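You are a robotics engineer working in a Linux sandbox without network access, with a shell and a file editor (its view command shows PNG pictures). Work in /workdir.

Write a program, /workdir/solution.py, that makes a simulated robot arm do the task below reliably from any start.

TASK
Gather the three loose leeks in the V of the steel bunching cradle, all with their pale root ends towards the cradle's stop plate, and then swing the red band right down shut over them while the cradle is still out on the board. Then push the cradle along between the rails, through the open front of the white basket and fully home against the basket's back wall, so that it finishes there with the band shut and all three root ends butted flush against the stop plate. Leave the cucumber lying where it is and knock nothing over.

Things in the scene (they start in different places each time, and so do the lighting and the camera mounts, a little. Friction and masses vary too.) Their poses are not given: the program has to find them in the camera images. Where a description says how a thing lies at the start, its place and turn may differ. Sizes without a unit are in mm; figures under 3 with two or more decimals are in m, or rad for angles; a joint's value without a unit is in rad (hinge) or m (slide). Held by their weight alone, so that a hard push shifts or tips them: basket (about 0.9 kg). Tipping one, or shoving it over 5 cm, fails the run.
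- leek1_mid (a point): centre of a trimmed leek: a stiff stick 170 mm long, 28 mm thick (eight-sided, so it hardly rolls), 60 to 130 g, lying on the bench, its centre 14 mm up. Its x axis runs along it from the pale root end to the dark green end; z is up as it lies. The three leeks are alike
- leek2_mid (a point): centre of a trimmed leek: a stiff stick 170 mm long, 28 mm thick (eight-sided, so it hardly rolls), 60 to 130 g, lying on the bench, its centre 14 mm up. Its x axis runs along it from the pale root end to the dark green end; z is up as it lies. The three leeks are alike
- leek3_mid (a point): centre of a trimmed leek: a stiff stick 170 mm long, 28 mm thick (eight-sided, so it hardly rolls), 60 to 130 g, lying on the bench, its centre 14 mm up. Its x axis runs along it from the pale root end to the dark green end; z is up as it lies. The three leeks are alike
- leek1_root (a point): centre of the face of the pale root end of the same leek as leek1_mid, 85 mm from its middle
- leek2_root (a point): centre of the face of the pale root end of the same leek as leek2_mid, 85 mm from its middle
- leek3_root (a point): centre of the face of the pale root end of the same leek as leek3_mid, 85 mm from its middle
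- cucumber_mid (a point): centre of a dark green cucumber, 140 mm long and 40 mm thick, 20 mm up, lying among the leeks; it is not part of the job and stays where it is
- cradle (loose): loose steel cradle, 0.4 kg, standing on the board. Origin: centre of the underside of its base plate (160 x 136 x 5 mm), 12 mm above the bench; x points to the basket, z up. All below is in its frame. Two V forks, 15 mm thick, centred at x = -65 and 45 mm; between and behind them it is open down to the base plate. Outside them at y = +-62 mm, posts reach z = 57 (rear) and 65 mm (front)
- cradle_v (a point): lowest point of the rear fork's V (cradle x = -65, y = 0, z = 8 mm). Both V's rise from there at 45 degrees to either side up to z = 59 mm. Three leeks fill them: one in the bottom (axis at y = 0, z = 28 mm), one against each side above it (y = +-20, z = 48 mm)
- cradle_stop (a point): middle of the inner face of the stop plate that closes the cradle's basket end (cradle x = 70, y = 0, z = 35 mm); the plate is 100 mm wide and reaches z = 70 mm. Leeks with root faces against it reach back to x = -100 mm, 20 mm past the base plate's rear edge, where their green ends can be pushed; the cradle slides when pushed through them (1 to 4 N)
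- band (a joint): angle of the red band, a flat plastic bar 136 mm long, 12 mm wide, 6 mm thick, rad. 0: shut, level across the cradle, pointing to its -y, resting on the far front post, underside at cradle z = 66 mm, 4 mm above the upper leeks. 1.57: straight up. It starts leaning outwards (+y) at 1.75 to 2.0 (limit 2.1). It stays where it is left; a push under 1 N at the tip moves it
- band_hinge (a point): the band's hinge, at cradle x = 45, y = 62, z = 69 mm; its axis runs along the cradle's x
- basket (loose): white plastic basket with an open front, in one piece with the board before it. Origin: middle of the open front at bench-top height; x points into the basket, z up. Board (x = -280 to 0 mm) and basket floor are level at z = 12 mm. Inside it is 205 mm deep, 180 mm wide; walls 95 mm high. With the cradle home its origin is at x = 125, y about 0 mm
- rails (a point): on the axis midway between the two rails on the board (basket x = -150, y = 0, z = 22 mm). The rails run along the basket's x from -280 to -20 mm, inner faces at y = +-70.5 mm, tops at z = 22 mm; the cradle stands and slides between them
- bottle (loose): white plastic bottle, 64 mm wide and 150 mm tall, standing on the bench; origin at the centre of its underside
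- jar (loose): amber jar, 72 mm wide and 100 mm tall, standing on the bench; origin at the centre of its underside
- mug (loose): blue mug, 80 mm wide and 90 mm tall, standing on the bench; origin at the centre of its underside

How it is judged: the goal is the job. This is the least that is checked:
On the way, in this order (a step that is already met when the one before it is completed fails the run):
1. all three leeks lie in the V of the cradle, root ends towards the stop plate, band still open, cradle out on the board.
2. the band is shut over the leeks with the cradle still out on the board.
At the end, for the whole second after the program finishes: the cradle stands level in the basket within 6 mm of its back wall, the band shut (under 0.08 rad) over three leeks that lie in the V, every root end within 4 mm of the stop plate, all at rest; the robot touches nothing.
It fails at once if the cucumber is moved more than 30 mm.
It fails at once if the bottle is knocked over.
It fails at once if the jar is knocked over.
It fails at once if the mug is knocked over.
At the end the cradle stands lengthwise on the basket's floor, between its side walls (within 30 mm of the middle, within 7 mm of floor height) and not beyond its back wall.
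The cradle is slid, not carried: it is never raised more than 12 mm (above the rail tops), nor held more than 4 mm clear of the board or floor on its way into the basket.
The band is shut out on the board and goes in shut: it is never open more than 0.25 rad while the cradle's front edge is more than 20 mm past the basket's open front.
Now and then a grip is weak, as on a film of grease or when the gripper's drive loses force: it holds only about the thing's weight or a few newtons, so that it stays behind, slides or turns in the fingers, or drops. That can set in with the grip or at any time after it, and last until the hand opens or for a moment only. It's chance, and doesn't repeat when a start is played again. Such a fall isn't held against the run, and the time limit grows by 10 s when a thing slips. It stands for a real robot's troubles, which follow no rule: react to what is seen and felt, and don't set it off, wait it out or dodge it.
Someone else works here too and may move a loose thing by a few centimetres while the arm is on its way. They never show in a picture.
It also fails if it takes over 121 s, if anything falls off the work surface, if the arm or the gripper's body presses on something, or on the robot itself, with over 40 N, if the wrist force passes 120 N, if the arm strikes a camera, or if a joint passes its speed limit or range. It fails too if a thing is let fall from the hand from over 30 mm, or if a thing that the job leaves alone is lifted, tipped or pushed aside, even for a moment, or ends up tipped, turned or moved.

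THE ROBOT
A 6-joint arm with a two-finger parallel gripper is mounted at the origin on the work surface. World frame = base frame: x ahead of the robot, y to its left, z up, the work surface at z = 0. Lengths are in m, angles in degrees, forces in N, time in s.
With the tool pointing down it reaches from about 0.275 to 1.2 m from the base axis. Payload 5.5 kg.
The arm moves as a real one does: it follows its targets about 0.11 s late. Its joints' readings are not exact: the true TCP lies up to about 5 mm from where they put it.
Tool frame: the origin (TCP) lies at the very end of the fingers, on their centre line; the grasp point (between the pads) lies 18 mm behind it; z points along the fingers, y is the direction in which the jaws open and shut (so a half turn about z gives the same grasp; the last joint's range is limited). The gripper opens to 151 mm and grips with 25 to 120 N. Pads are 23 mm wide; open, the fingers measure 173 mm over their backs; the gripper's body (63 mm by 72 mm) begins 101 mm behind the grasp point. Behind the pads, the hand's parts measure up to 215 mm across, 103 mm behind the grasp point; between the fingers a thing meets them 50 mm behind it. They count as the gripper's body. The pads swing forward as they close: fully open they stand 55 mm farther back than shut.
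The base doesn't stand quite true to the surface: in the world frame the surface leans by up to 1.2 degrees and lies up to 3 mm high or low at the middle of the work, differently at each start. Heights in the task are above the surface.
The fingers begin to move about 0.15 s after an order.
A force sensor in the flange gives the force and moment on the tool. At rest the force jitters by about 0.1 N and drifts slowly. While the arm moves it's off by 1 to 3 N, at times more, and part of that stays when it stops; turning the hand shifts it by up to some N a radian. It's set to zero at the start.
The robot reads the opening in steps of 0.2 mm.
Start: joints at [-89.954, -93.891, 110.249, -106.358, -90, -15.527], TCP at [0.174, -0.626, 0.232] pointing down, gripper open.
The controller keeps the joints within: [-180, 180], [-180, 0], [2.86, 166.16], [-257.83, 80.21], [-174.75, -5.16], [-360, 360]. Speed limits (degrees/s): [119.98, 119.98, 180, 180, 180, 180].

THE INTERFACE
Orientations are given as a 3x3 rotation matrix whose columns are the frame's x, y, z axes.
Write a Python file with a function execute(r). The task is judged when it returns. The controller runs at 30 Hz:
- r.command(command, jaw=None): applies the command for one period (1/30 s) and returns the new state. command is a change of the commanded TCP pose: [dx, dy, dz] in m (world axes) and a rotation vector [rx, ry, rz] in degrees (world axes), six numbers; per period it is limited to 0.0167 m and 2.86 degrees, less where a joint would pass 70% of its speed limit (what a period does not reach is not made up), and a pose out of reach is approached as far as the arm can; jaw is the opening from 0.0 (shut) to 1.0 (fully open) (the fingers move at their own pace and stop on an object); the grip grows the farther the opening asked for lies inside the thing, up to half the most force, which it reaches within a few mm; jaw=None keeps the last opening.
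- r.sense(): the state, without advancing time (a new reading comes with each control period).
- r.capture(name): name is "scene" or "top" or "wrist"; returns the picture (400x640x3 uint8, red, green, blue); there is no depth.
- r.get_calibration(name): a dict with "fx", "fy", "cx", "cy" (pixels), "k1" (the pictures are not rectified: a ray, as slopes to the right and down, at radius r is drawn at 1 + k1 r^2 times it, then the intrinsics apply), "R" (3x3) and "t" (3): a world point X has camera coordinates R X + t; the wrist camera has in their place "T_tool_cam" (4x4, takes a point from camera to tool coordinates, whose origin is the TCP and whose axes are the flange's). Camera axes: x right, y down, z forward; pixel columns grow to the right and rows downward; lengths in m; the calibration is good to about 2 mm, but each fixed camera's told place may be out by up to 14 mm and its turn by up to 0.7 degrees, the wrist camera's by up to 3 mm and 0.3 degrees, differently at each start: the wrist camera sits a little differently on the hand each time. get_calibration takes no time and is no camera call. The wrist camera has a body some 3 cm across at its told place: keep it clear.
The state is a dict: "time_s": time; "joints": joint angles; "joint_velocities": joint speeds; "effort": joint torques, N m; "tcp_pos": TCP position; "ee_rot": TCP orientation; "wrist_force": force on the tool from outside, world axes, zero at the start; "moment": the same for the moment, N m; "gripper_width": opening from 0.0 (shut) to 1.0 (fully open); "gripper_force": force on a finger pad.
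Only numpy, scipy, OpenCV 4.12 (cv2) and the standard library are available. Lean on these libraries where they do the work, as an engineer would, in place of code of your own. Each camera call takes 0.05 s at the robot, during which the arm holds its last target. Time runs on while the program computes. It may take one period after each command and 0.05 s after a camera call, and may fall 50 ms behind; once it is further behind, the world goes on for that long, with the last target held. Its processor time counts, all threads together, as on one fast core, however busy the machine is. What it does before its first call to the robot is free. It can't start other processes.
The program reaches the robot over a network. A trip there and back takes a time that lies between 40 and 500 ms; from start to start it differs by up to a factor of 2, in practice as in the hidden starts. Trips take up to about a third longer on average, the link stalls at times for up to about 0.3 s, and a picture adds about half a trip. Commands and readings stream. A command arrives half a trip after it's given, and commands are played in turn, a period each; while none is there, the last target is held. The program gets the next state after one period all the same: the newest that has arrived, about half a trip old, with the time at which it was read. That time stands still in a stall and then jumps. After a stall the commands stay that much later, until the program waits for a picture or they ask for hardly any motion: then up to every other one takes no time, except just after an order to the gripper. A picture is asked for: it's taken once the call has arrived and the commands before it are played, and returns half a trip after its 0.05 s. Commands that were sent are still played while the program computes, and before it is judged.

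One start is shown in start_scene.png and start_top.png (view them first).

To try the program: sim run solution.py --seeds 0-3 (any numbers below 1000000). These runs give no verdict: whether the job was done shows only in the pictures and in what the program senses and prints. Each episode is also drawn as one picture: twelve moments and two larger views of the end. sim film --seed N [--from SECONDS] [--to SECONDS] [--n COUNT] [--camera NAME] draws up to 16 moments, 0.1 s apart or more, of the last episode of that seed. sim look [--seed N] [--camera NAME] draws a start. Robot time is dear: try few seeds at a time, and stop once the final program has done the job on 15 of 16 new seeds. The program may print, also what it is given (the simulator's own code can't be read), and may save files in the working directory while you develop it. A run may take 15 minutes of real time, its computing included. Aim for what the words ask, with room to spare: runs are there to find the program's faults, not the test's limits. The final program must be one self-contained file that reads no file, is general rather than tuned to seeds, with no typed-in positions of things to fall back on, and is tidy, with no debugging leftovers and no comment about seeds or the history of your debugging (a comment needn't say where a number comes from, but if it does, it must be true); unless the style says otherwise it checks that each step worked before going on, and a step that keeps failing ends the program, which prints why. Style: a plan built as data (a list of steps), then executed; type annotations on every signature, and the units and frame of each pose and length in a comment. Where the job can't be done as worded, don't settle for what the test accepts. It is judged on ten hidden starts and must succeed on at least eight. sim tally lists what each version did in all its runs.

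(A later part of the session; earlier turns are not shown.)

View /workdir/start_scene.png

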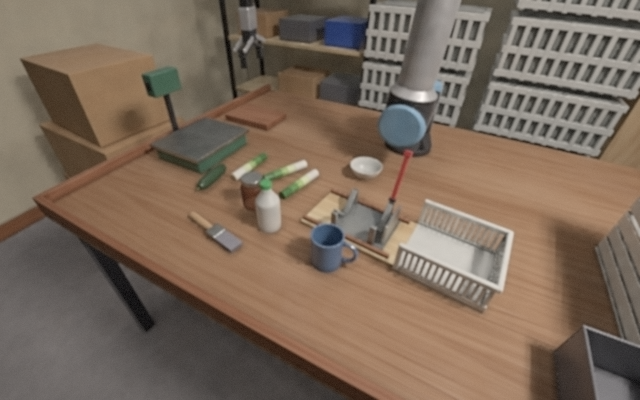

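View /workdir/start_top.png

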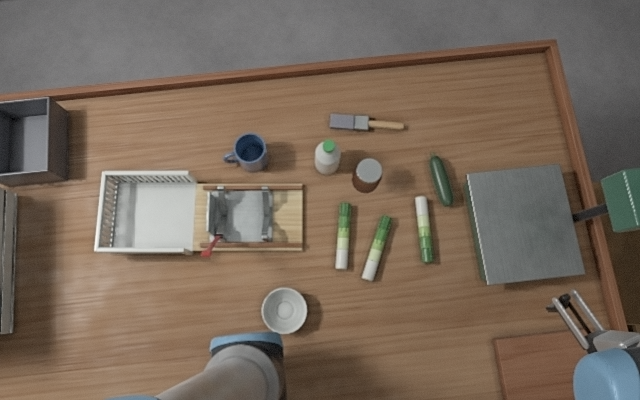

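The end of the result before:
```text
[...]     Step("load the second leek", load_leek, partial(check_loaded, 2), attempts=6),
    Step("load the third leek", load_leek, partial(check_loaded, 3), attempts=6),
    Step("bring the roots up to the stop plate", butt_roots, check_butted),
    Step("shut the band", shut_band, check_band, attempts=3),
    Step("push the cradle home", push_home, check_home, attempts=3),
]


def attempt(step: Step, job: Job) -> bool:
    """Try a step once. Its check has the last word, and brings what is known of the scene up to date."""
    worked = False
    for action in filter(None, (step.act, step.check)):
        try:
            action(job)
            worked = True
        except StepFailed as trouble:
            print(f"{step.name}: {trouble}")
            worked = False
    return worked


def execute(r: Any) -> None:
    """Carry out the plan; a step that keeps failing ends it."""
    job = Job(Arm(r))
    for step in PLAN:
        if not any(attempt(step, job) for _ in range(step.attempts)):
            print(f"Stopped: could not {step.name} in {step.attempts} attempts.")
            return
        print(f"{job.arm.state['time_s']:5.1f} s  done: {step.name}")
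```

```bash
cd /workdir && sim run solution.py --seeds 200-203 2>&1 | tee -a dev/final.txt
```

```text
seed 200: ran (69.82 s, 3.77 s of it while the program computed)
  peaks (forces smoothed over 0.04 s; joint_speed as a share of its limit): {'wrist_N': 13.7, 'joint_speed': 0.57}
  printed:
      0.0 s  done: find the things on the bench
      1.4 s  done: calibrate the wrist camera
      6.3 s  done: survey the cradle
     19.8 s  done: load the first leek
     33.2 s  done: load the second leek
     47.2 s  done: load the third leek
     47.2 s  done: bring the roots up to the stop plate
     56.0 s  done: shut the band
    The roots are 1.2 mm from home; the band was felt to stop at 0.00 rad.
     68.2 s  done: push the cradle home
seed 201: ran (66.49 s, 3.95 s of it while the program computed)
  peaks (forces smoothed over 0.04 s; joint_speed as a share of its limit): {'wrist_N': 10.53, 'joint_speed': 0.59}
  printed:
      0.0 s  done: find the things on the bench
      0.9 s  done: calibrate the wrist camera
      5.4 s  done: survey the cradle
     18.4 s  done: load the first leek
     31.5 s  done: load the second leek
     43.9 s  done: load the third leek
     43.9 s  done: bring the roots up to the stop plate
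     53.3 s  done: shut the band
    The roots are -0.4 mm from home; the band was felt to stop at -0.00 rad.
     65.0 s  done: push the cradle home
seed 202: ran (65.81 s, 4.3 s of it while the program computed)
  peaks (forces smoothed over 0.04 s; joint_speed as a share of its limit): {'wrist_N': 8.76, 'joint_speed': 0.58}
  printed:
      0.0 s  done: find the things on the bench
      1.0 s  done: calibrate the wrist camera
      5.9 s  done: survey the cradle
     18.4 s  done: load the first leek
     30.7 s  done: load the second leek
     44.0 s  done: load the third leek
     44.0 s  done: bring the roots up to the stop plate
     52.7 s  done: shut the band
    The roots are 1.1 mm from home; the band was felt to stop at -0.00 rad.
     64.3 s  done: push the cradle home
seed 203: ran (69.64 s, 3.77 s of it while the program computed)
  peaks (forces smoothed over 0.04 s; joint_speed as a share of its limit): {'wrist_N': 13.21, 'joint_speed': 0.61}; upsets: ['leek1 was moved 23 mm at 8.9 s']
  printed:
      0.0 s  done: find the things on the bench
      1.0 s  done: calibrate the wrist camera
      5.6 s  done: survey the cradle
    The leek has moved; looking again.
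     21.9 s  done: load the first leek
     34.5 s  done: load the second leek
     47.4 s  done: load the third leek
     47.4 s  done: bring the roots up to the stop plate
     56.3 s  done: shut the band
    The roots are 0.1 mm from home; the band was felt to stop at 0.00 rad.
     68.1 s  done: push the cradle home
seed 200 drawn, picture: /workdir/pics/film_49_200.png
seed 201 drawn, picture: /workdir/pics/film_49_201.png
seed 202 drawn, picture: /workdir/pics/film_49_202.png
seed 203 drawn, picture: /workdir/pics/film_49_203.png
4 run
```

View /workdir/pics/film_49_200.png

View /workdir/pics/film_49_203.png

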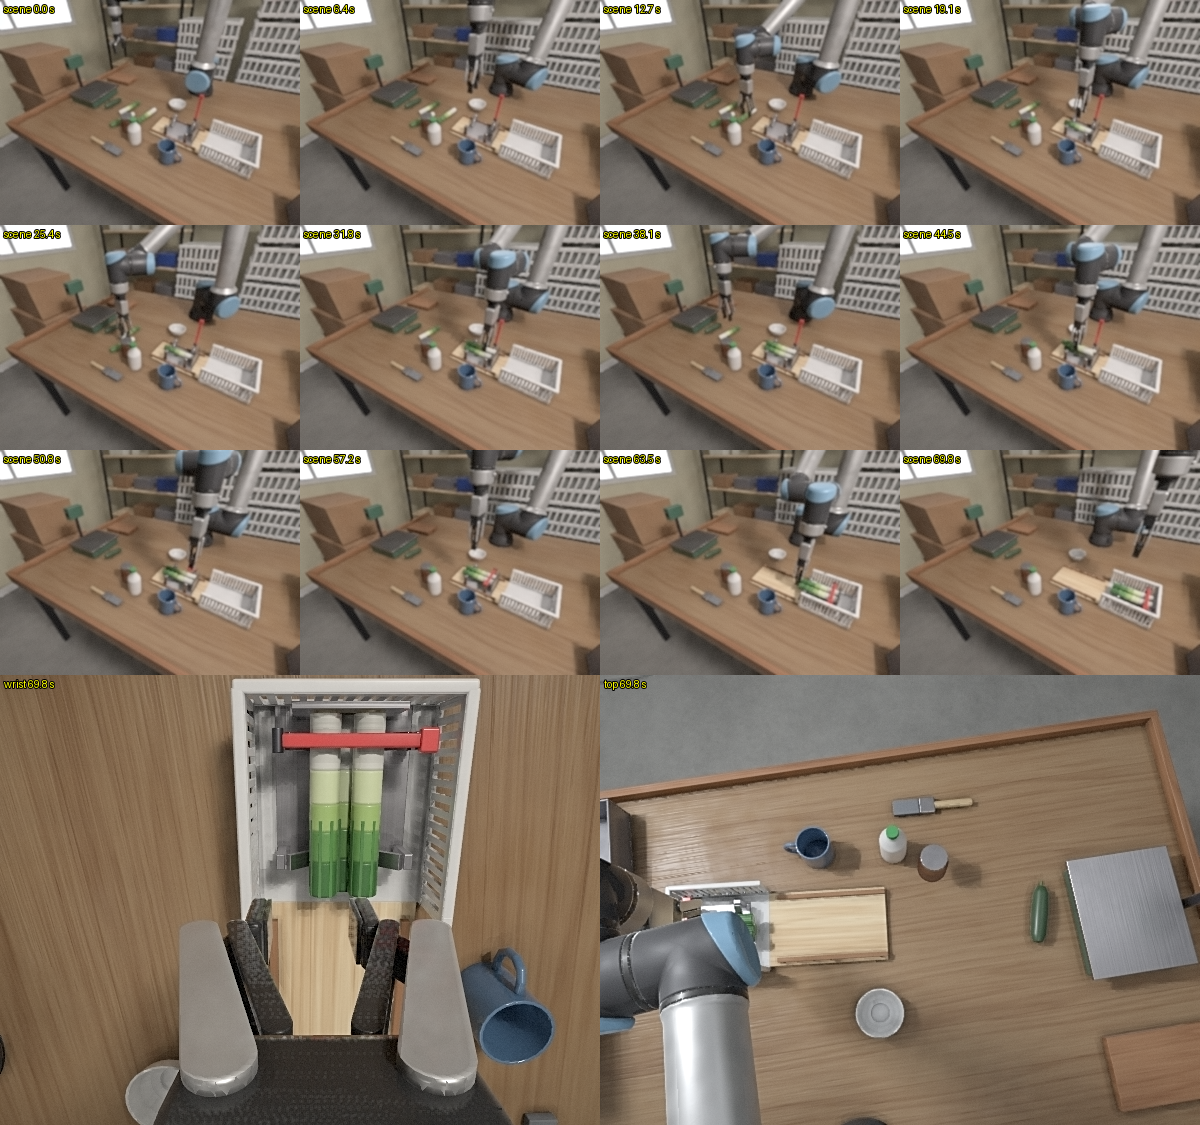

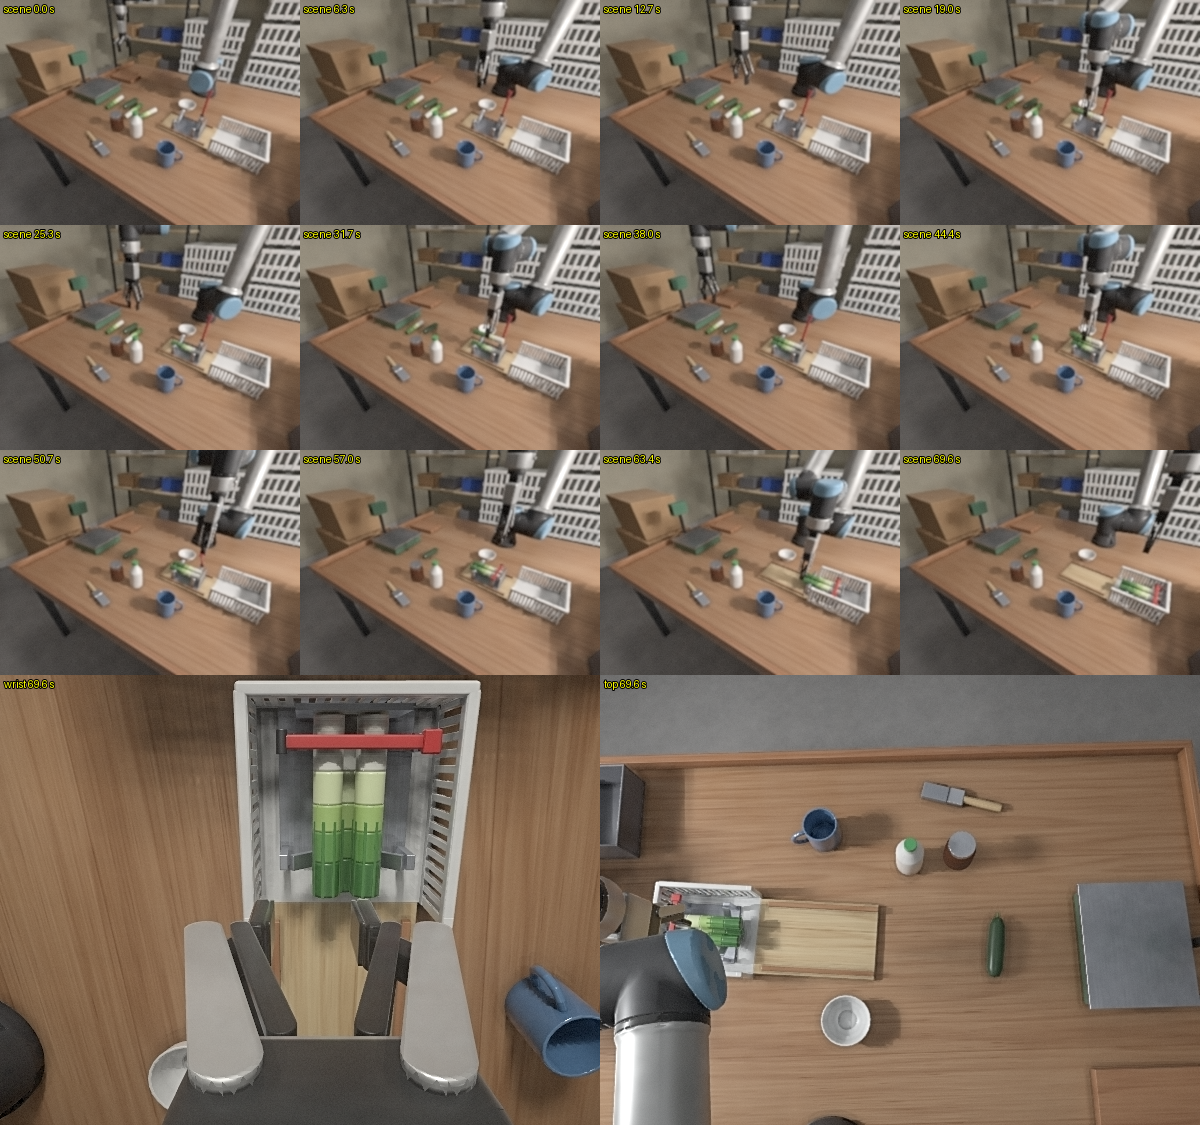

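```bash
cd /workdir && sim run solution.py --seeds 204-207 2>&1 | tee -a dev/final.txt | grep -v -E "done: (find|cal|surv|load the (first|second)|bring)"; sim run solution.py --seeds 208-211 2>&1 | tee -a dev/final.txt | grep -v -E "done: (find|cal|surv|load the (first|second)|bring)"
```

```text
seed 204: ran (82.57 s, 4.79 s of it while the program computed)
  peaks (forces smoothed over 0.04 s; joint_speed as a share of its limit): {'wrist_N': 11.49, 'joint_speed': 0.59}
  printed:
    The leek stayed behind; trying again.
    The leek stayed behind; trying again.
     59.6 s  done: load the third leek
     68.8 s  done: shut the band
    The roots are 1.4 mm from home; the band was felt to stop at 0.00 rad.
     81.0 s  done: push the cradle home
seed 205: ran (67.83 s, 4.67 s of it while the program computed)
  peaks (forces smoothed over 0.04 s; joint_speed as a share of its limit): {'wrist_N': 12.15, 'joint_speed': 0.59}; upsets: ['leek1 was moved 21 mm at 10.3 s']
  printed:
     45.3 s  done: load the third leek
     54.2 s  done: shut the band
    The roots are 0.9 mm from home; the band was felt to stop at 0.00 rad.
     66.3 s  done: push the cradle home
seed 206: ran (66.73 s, 5.14 s of it while the program computed)
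  peaks (forces smoothed over 0.04 s; joint_speed as a share of its limit): {'wrist_N': 10.19, 'joint_speed': 0.59}; upsets: ['leek1 was moved 22 mm at 22.6 s']
  printed:
     44.7 s  done: load the third leek
     53.7 s  done: shut the band
    The roots are 1.5 mm from home; the band was felt to stop at 0.00 rad.
     65.2 s  done: push the cradle home
seed 207: ran (82.41 s, 4.83 s of it while the program computed)
  peaks (forces smoothed over 0.04 s; joint_speed as a share of its limit): {'wrist_N': 9.13, 'joint_speed': 0.58}; upsets: ['leek1 was moved 16 mm at 9.2 s']
  printed:
    The leek stayed behind; trying again.
    load the third leek: the leek slipped out of the hand
    load the third leek: 2 leeks lie in the V, not 3
     60.5 s  done: load the third leek
     69.3 s  done: shut the band
    The roots are 0.9 mm from home; the band was felt to stop at 0.01 rad.
     80.9 s  done: push the cradle home
seed 204 drawn, picture: /workdir/pics/film_53_204.png
seed 205 drawn, picture: /workdir/pics/film_53_205.png
seed 206 drawn, picture: /workdir/pics/film_53_206.png
seed 207 drawn, picture: /workdir/pics/film_53_207.png
4 run
seed 208: ran (66.98 s, 4.68 s of it while the program computed)
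  peaks (forces smoothed over 0.04 s; joint_speed as a share of its limit): {'wrist_N': 11.55, 'joint_speed': 0.59}
  printed:
     44.7 s  done: load the third leek
     53.7 s  done: shut the band
    The roots are 1.0 mm from home; the band was felt to stop at 0.00 rad.
     65.4 s  done: push the cradle home
seed 209: ran (66.83 s, 4.92 s of it while the program computed)
  peaks (forces smoothed over 0.04 s; joint_speed as a share of its limit): {'wrist_N': 12.59, 'joint_speed': 0.58}
  printed:
     43.9 s  done: load the third leek
     53.4 s  done: shut the band
    The roots are 0.1 mm from home; the band was felt to stop at -0.01 rad.
     65.3 s  done: push the cradle home
seed 210: ran (74.03 s, 4.79 s of it while the program computed)
  peaks (forces smoothed over 0.04 s; joint_speed as a share of its limit): {'wrist_N': 13.74, 'joint_speed': 0.6}; upsets: ['leek1 was moved 23 mm at 9.5 s']
  printed:
    The leek stayed behind; trying again.
     51.4 s  done: load the third leek
     60.5 s  done: shut the band
    The roots are 0.3 mm from home; the band was felt to stop at 0.00 rad.
     72.5 s  done: push the cradle home
seed 211: ran (73.54 s, 5.2 s of it while the program computed)
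  peaks (forces smoothed over 0.04 s; joint_speed as a share of its limit): {'wrist_N': 11.41, 'joint_speed': 0.58}; upsets: ['leek1 was moved 22 mm at 9.8 s']
  printed:
    The leek has moved; looking again.
     50.7 s  done: load the third leek
     59.7 s  done: shut the band
    The roots are -0.2 mm from home; the band was felt to stop at 0.01 rad.
     71.9 s  done: push the cradle home
seed 208 drawn, picture: /workdir/pics/film_57_208.png
seed 209 drawn, picture: /workdir/pics/film_57_209.png
seed 210 drawn, picture: /workdir/pics/film_57_210.png
seed 211 drawn, picture: /workdir/pics/film_57_211.png
4 run
```

View /workdir/pics/film_53_207.png

```bash
cd /workdir && grep -A16 "seed 207: ran" dev/final.txt; sim film --seed 207 --from 42 --to 50 --n 16 --camera top
```

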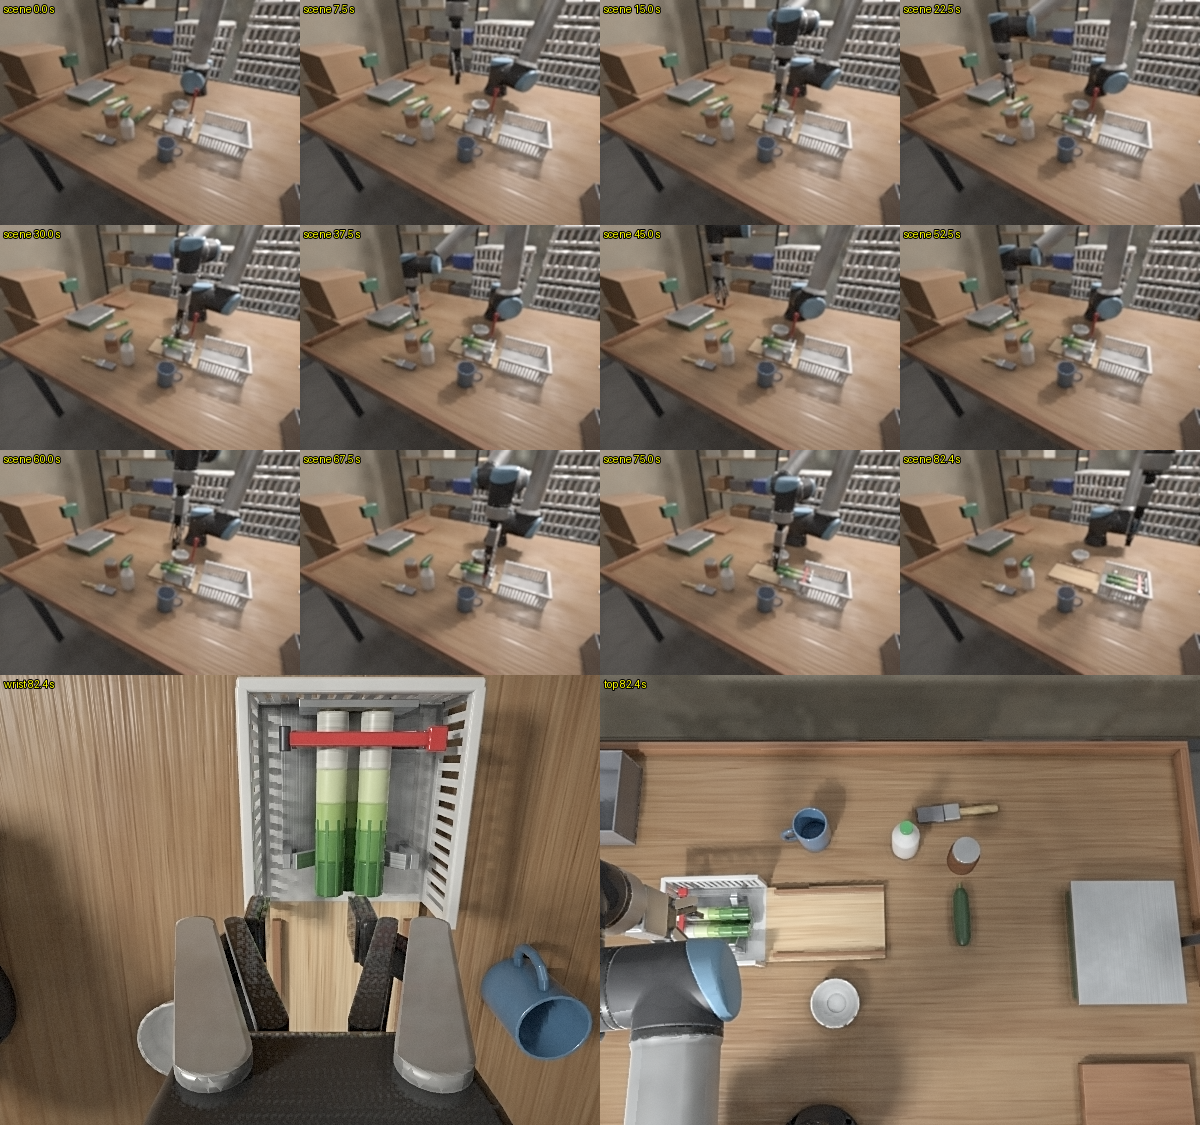

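```text
seed 207: ran (82.41 s, 4.83 s of it while the program computed)
  peaks (forces smoothed over 0.04 s; joint_speed as a share of its limit): {'wrist_N': 9.13, 'joint_speed': 0.58}; upsets: ['leek1 was moved 16 mm at 9.2 s']
  printed:
      0.0 s  done: find the things on the bench
      1.1 s  done: calibrate the wrist camera
      5.7 s  done: survey the cradle
     18.4 s  done: load the first leek
     30.9 s  done: load the second leek
    The leek stayed behind; trying again.
    load the third leek: the leek slipped out of the hand
    load the third leek: 2 leeks lie in the V, not 3
     60.5 s  done: load the third leek
     60.5 s  done: bring the roots up to the stop plate
     69.3 s  done: shut the band
    The roots are 0.9 mm from home; the band was felt to stop at 0.01 rad.
     80.9 s  done: push the cradle home
seed 204 drawn, picture: /workdir/pics/film_53_204.png
picture: /workdir/pics/part_2_207.png
```

View /workdir/pics/part_2_207.png

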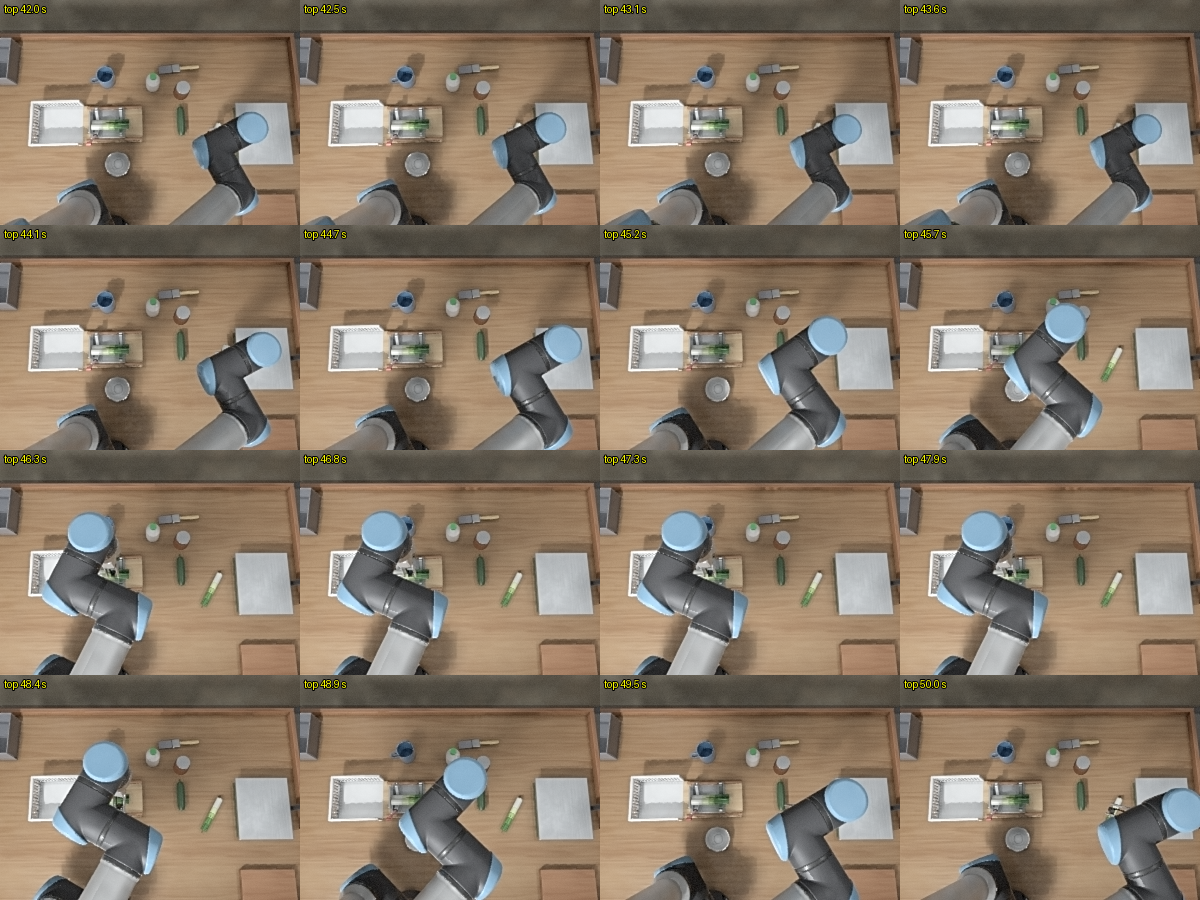

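```bash
cd /workdir && sim run solution.py --seeds 212-215 2>&1 | tee -a dev/final.txt | grep -v -E "done: (find|cal|surv|load the (first|second)|bring)"
```

```text
seed 212: ran (68.53 s, 4.78 s of it while the program computed)
  peaks (forces smoothed over 0.04 s; joint_speed as a share of its limit): {'wrist_N': 10.1, 'joint_speed': 0.59}
  printed:
     45.4 s  done: load the third leek
     54.4 s  done: shut the band
    The roots are 1.4 mm from home; the band was felt to stop at 0.00 rad.
     66.9 s  done: push the cradle home
seed 213: ran (69.56 s, 4.47 s of it while the program computed)
  peaks (forces smoothed over 0.04 s; joint_speed as a share of its limit): {'wrist_N': 12.13, 'joint_speed': 0.59}
  printed:
     46.8 s  done: load the third leek
     56.0 s  done: shut the band
    The roots are 0.4 mm from home; the band was felt to stop at -0.00 rad.
     68.0 s  done: push the cradle home
seed 214: ran (73.61 s, 4.76 s of it while the program computed)
  peaks (forces smoothed over 0.04 s; joint_speed as a share of its limit): {'wrist_N': 12.21, 'joint_speed': 0.58}; upsets: ['leek1 was moved 24 mm at 9.7 s']
  printed:
    The leek has moved; looking again.
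     50.6 s  done: load the third leek
     59.9 s  done: shut the band
    The roots are 1.5 mm from home; the band was felt to stop at 0.00 rad.
     72.0 s  done: push the cradle home
seed 215: ran (65.79 s, 3.87 s of it while the program computed)
  peaks (forces smoothed over 0.04 s; joint_speed as a share of its limit): {'wrist_N': 10.59, 'joint_speed': 0.58}; upsets: ['leek1 was moved 25 mm at 2.4 s']
  printed:
     43.7 s  done: load the third leek
     52.7 s  done: shut the band
    The roots are 0.9 mm from home; the band was felt to stop at -0.00 rad.
     64.3 s  done: push the cradle home
seed 212 drawn, picture: /workdir/pics/film_61_212.png
seed 213 drawn, picture: /workdir/pics/film_61_213.png
seed 214 drawn, picture: /workdir/pics/film_61_214.png
seed 215 drawn, picture: /workdir/pics/film_61_215.png
4 run
```

```bash
cd /workdir && python3 - <<'E'
import cv2,glob,numpy as np,subprocess,re
ims=[];dif=[]
for s in range(200,216):
    f=cv2.imread(sorted(glob.glob(f'pics/film_*_{s}.png'))[-1])
    c=f[675:935,200:520].copy(); cv2.putText(c,str(s),(2,250),0,.6,(0,255,255),2); ims.append(c)
    out=subprocess.run(f'sim film --seed {s} --camera top --n 2',shell=True,capture_output=True,text=True).stdout
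    p=re.search(r'(/\S+png)',out).group(1); g=cv2.imread(p)
    if s==200: print(g.shape)
    dif.append(g)
cv2.imwrite('dev/ends.png',np.vstack([np.hstack(ims[i:i+4]) for i in range(0,16,4)]))
import pickle; pickle.dump(dif,open('dev/d/dif.pkl','wb')); cv2.imwrite('dev/one.png',dif[0])
E
sim tally | tail -8
```

View /workdir/dev/ends.png

View /workdir/dev/one.png

```text
(450, 1200, 3)
version 5, dev/prog.py: 2 runs, on seeds 0-1; peak wrist force 33 N, highest fall 1 mm, largest shift of a thing to be left alone 0 mm
version 6, dev/prog.py: 6 runs, on seeds 2-7; peak wrist force 45 N, highest fall 0 mm, largest shift of a thing to be left alone 0 mm
version 7, dev/prog.py: 6 runs, on seeds 8-13; peak wrist force 38 N, highest fall 83 mm, largest shift of a thing to be left alone 0 mm
version 8, dev/prog.py: 6 runs, on seeds 14-19; peak wrist force 123 N, highest fall 78 mm, largest shift of a thing to be left alone 0 mm
version 9, dev/prog.py: 3 runs, on seeds 2,14,16; peak wrist force 12 N, highest fall 1 mm, largest shift of a thing to be left alone 0 mm
version 10, dev/prog.py: 8 runs, on seeds 20-27; peak wrist force 43 N, highest fall 99 mm, largest shift of a thing to be left alone 0 mm
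version 11, dev/prog.py: 1 runs, on seeds 20; peak wrist force 14 N, highest fall 78 mm, largest shift of a thing to be left alone 0 mm
version 12, solution.py as it stands: 16 runs, on seeds 200-215; peak wrist force 14 N, highest fall 122 mm, largest shift of a thing to be left alone 0 mm
```

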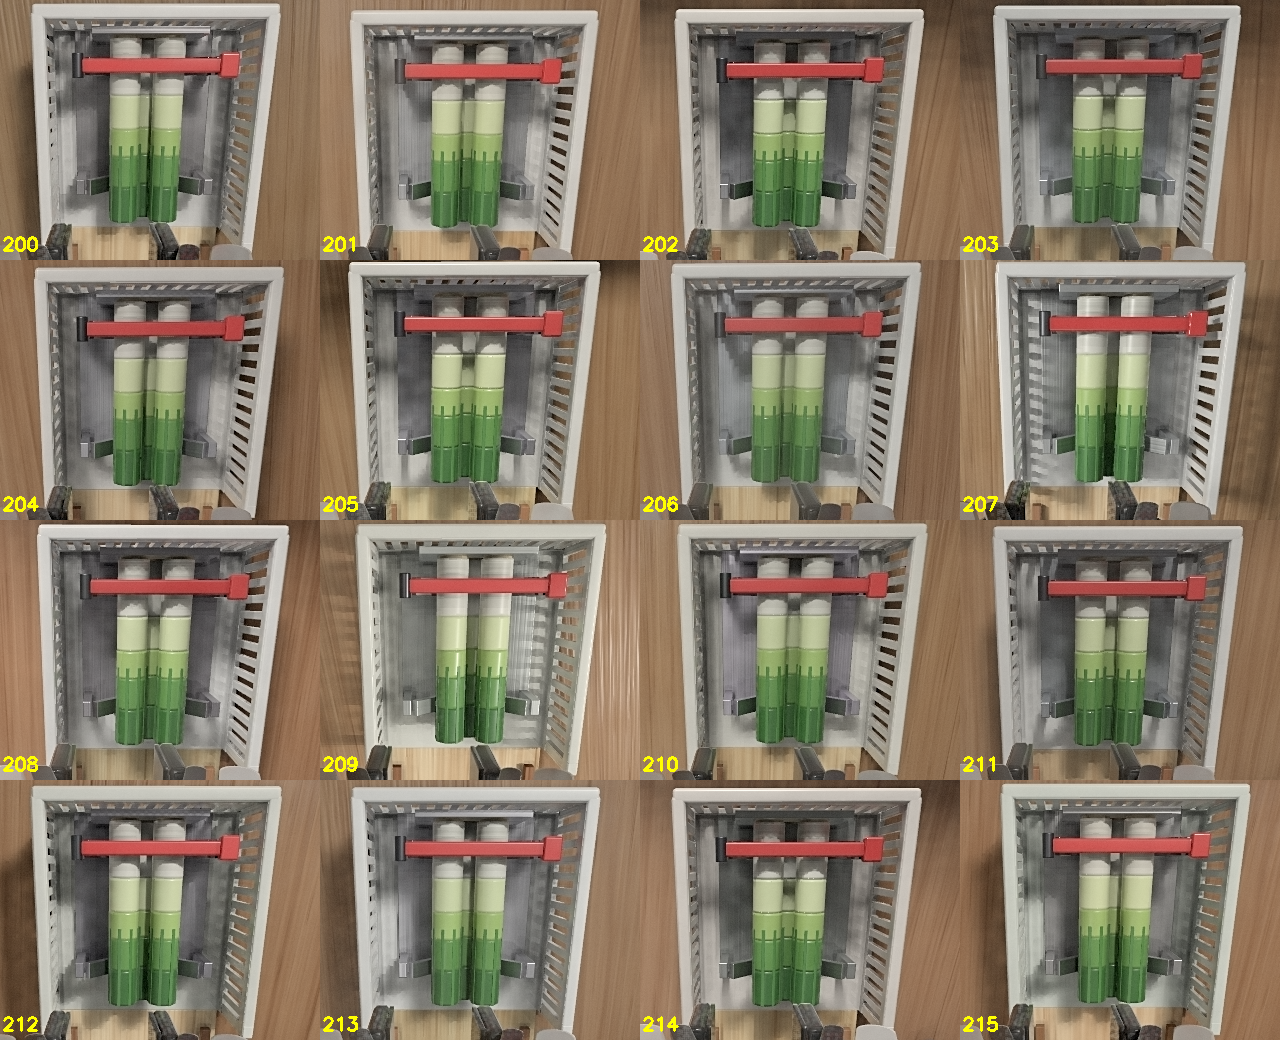

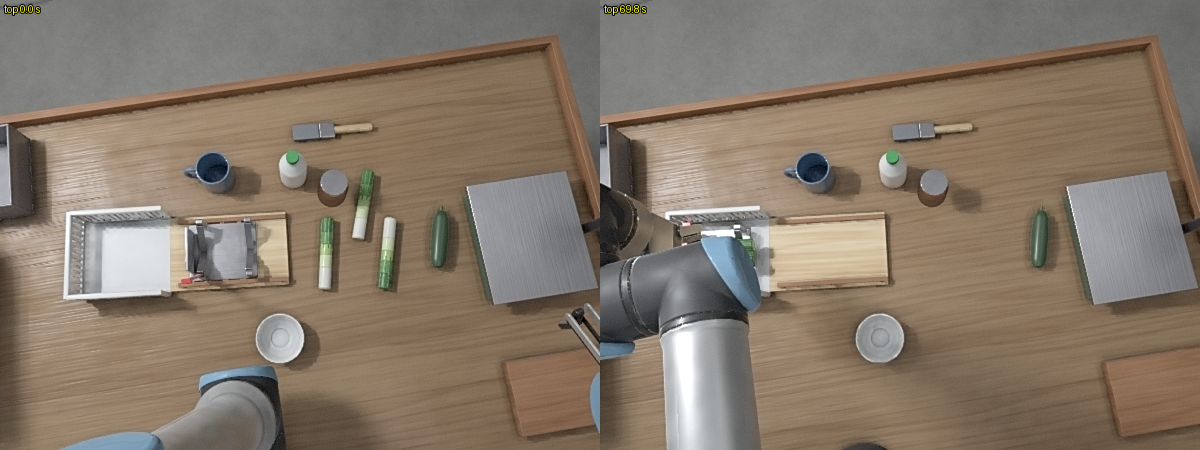

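```bash
cd /workdir && sim tally | head -5; sim film --seed 207 --from 43.5 --to 45.0 --n 16 --camera wrist
```

```text
version 1, dev/probe0.py: 1 runs, on seeds 1; peak wrist force 2 N, highest fall 0 mm, largest shift of a thing to be left alone 0 mm
version 2, dev/probe1.py: 2 runs, on seeds 1-2; peak wrist force 4 N, highest fall 0 mm, largest shift of a thing to be left alone 0 mm
version 3, dev/probe2.py: 8 runs, on seeds 6-13; peak wrist force 4 N, highest fall 0 mm, largest shift of a thing to be left alone 0 mm
version 4, dev/prog.py: 2 runs, on seeds 0-1; peak wrist force 11 N, highest fall 148 mm, largest shift of a thing to be left alone 8 mm
version 5, dev/prog.py: 2 runs, on seeds 0-1; peak wrist force 33 N, highest fall 1 mm, largest shift of a thing to be left alone 0 mm
picture: /workdir/pics/part_19_207.png
```

View /workdir/pics/part_19_207.png

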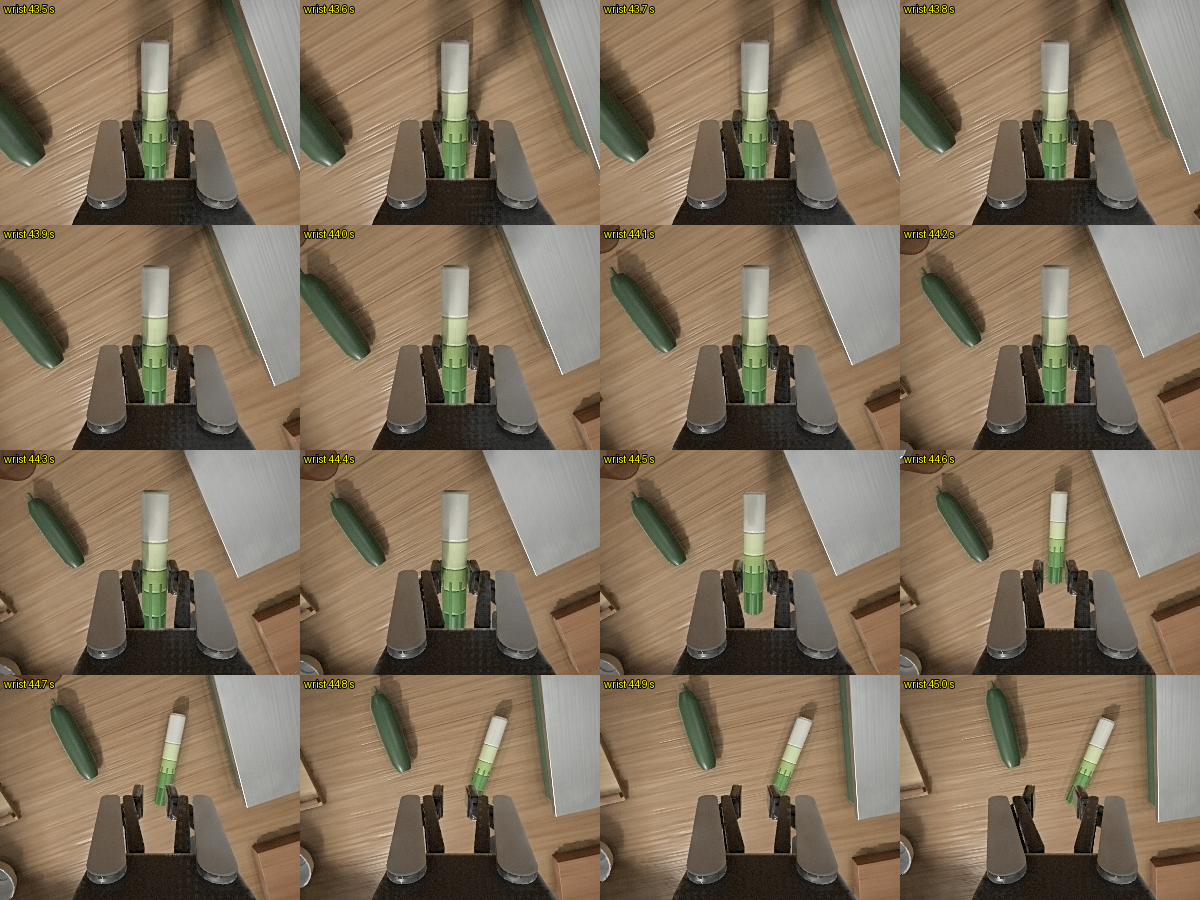

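```bash
cd /workdir && grep -n -i -E "seed|debug|trace|pickle|open\(|TODO" solution.py; sed -n 1,25p solution.py; wc -l solution.py; sim tally | tail -1
```

```text
"""Bunch three leeks in the cradle, shut its band and push it home into the basket.

The things are found by fitting models of them to the camera pictures; PLAN, at the end, lists
the steps, each with the check that must pass before the next begins.

Units: lengths are in m and angles in rad unless a name or comment says mm or degrees; speeds are
in m/s and forces in N.
Frames: a pose is a 4x4 matrix (m) that takes points from a thing's own frame to the world (robot
base) frame, unless its comment names another frame. `pose @ at_mm(x, y, z)` is that pose moved by
so many mm along its own axes; the tool's z points down, so a negative z raises the hand.
"""
from __future__ import annotations

from dataclasses import dataclass, field
from functools import cached_property, partial
from typing import Any, Callable, Sequence

import cv2
import numpy as np
from scipy.optimize import least_squares
from scipy.spatial import ConvexHull

cv2.setNumThreads(1)

Array = np.ndarray
1328 solution.py
version 12, solution.py as it stands: 16 runs, on seeds 200-215; peak wrist force 14 N, highest fall 122 mm, largest shift of a thing to be left alone 0 mm
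```

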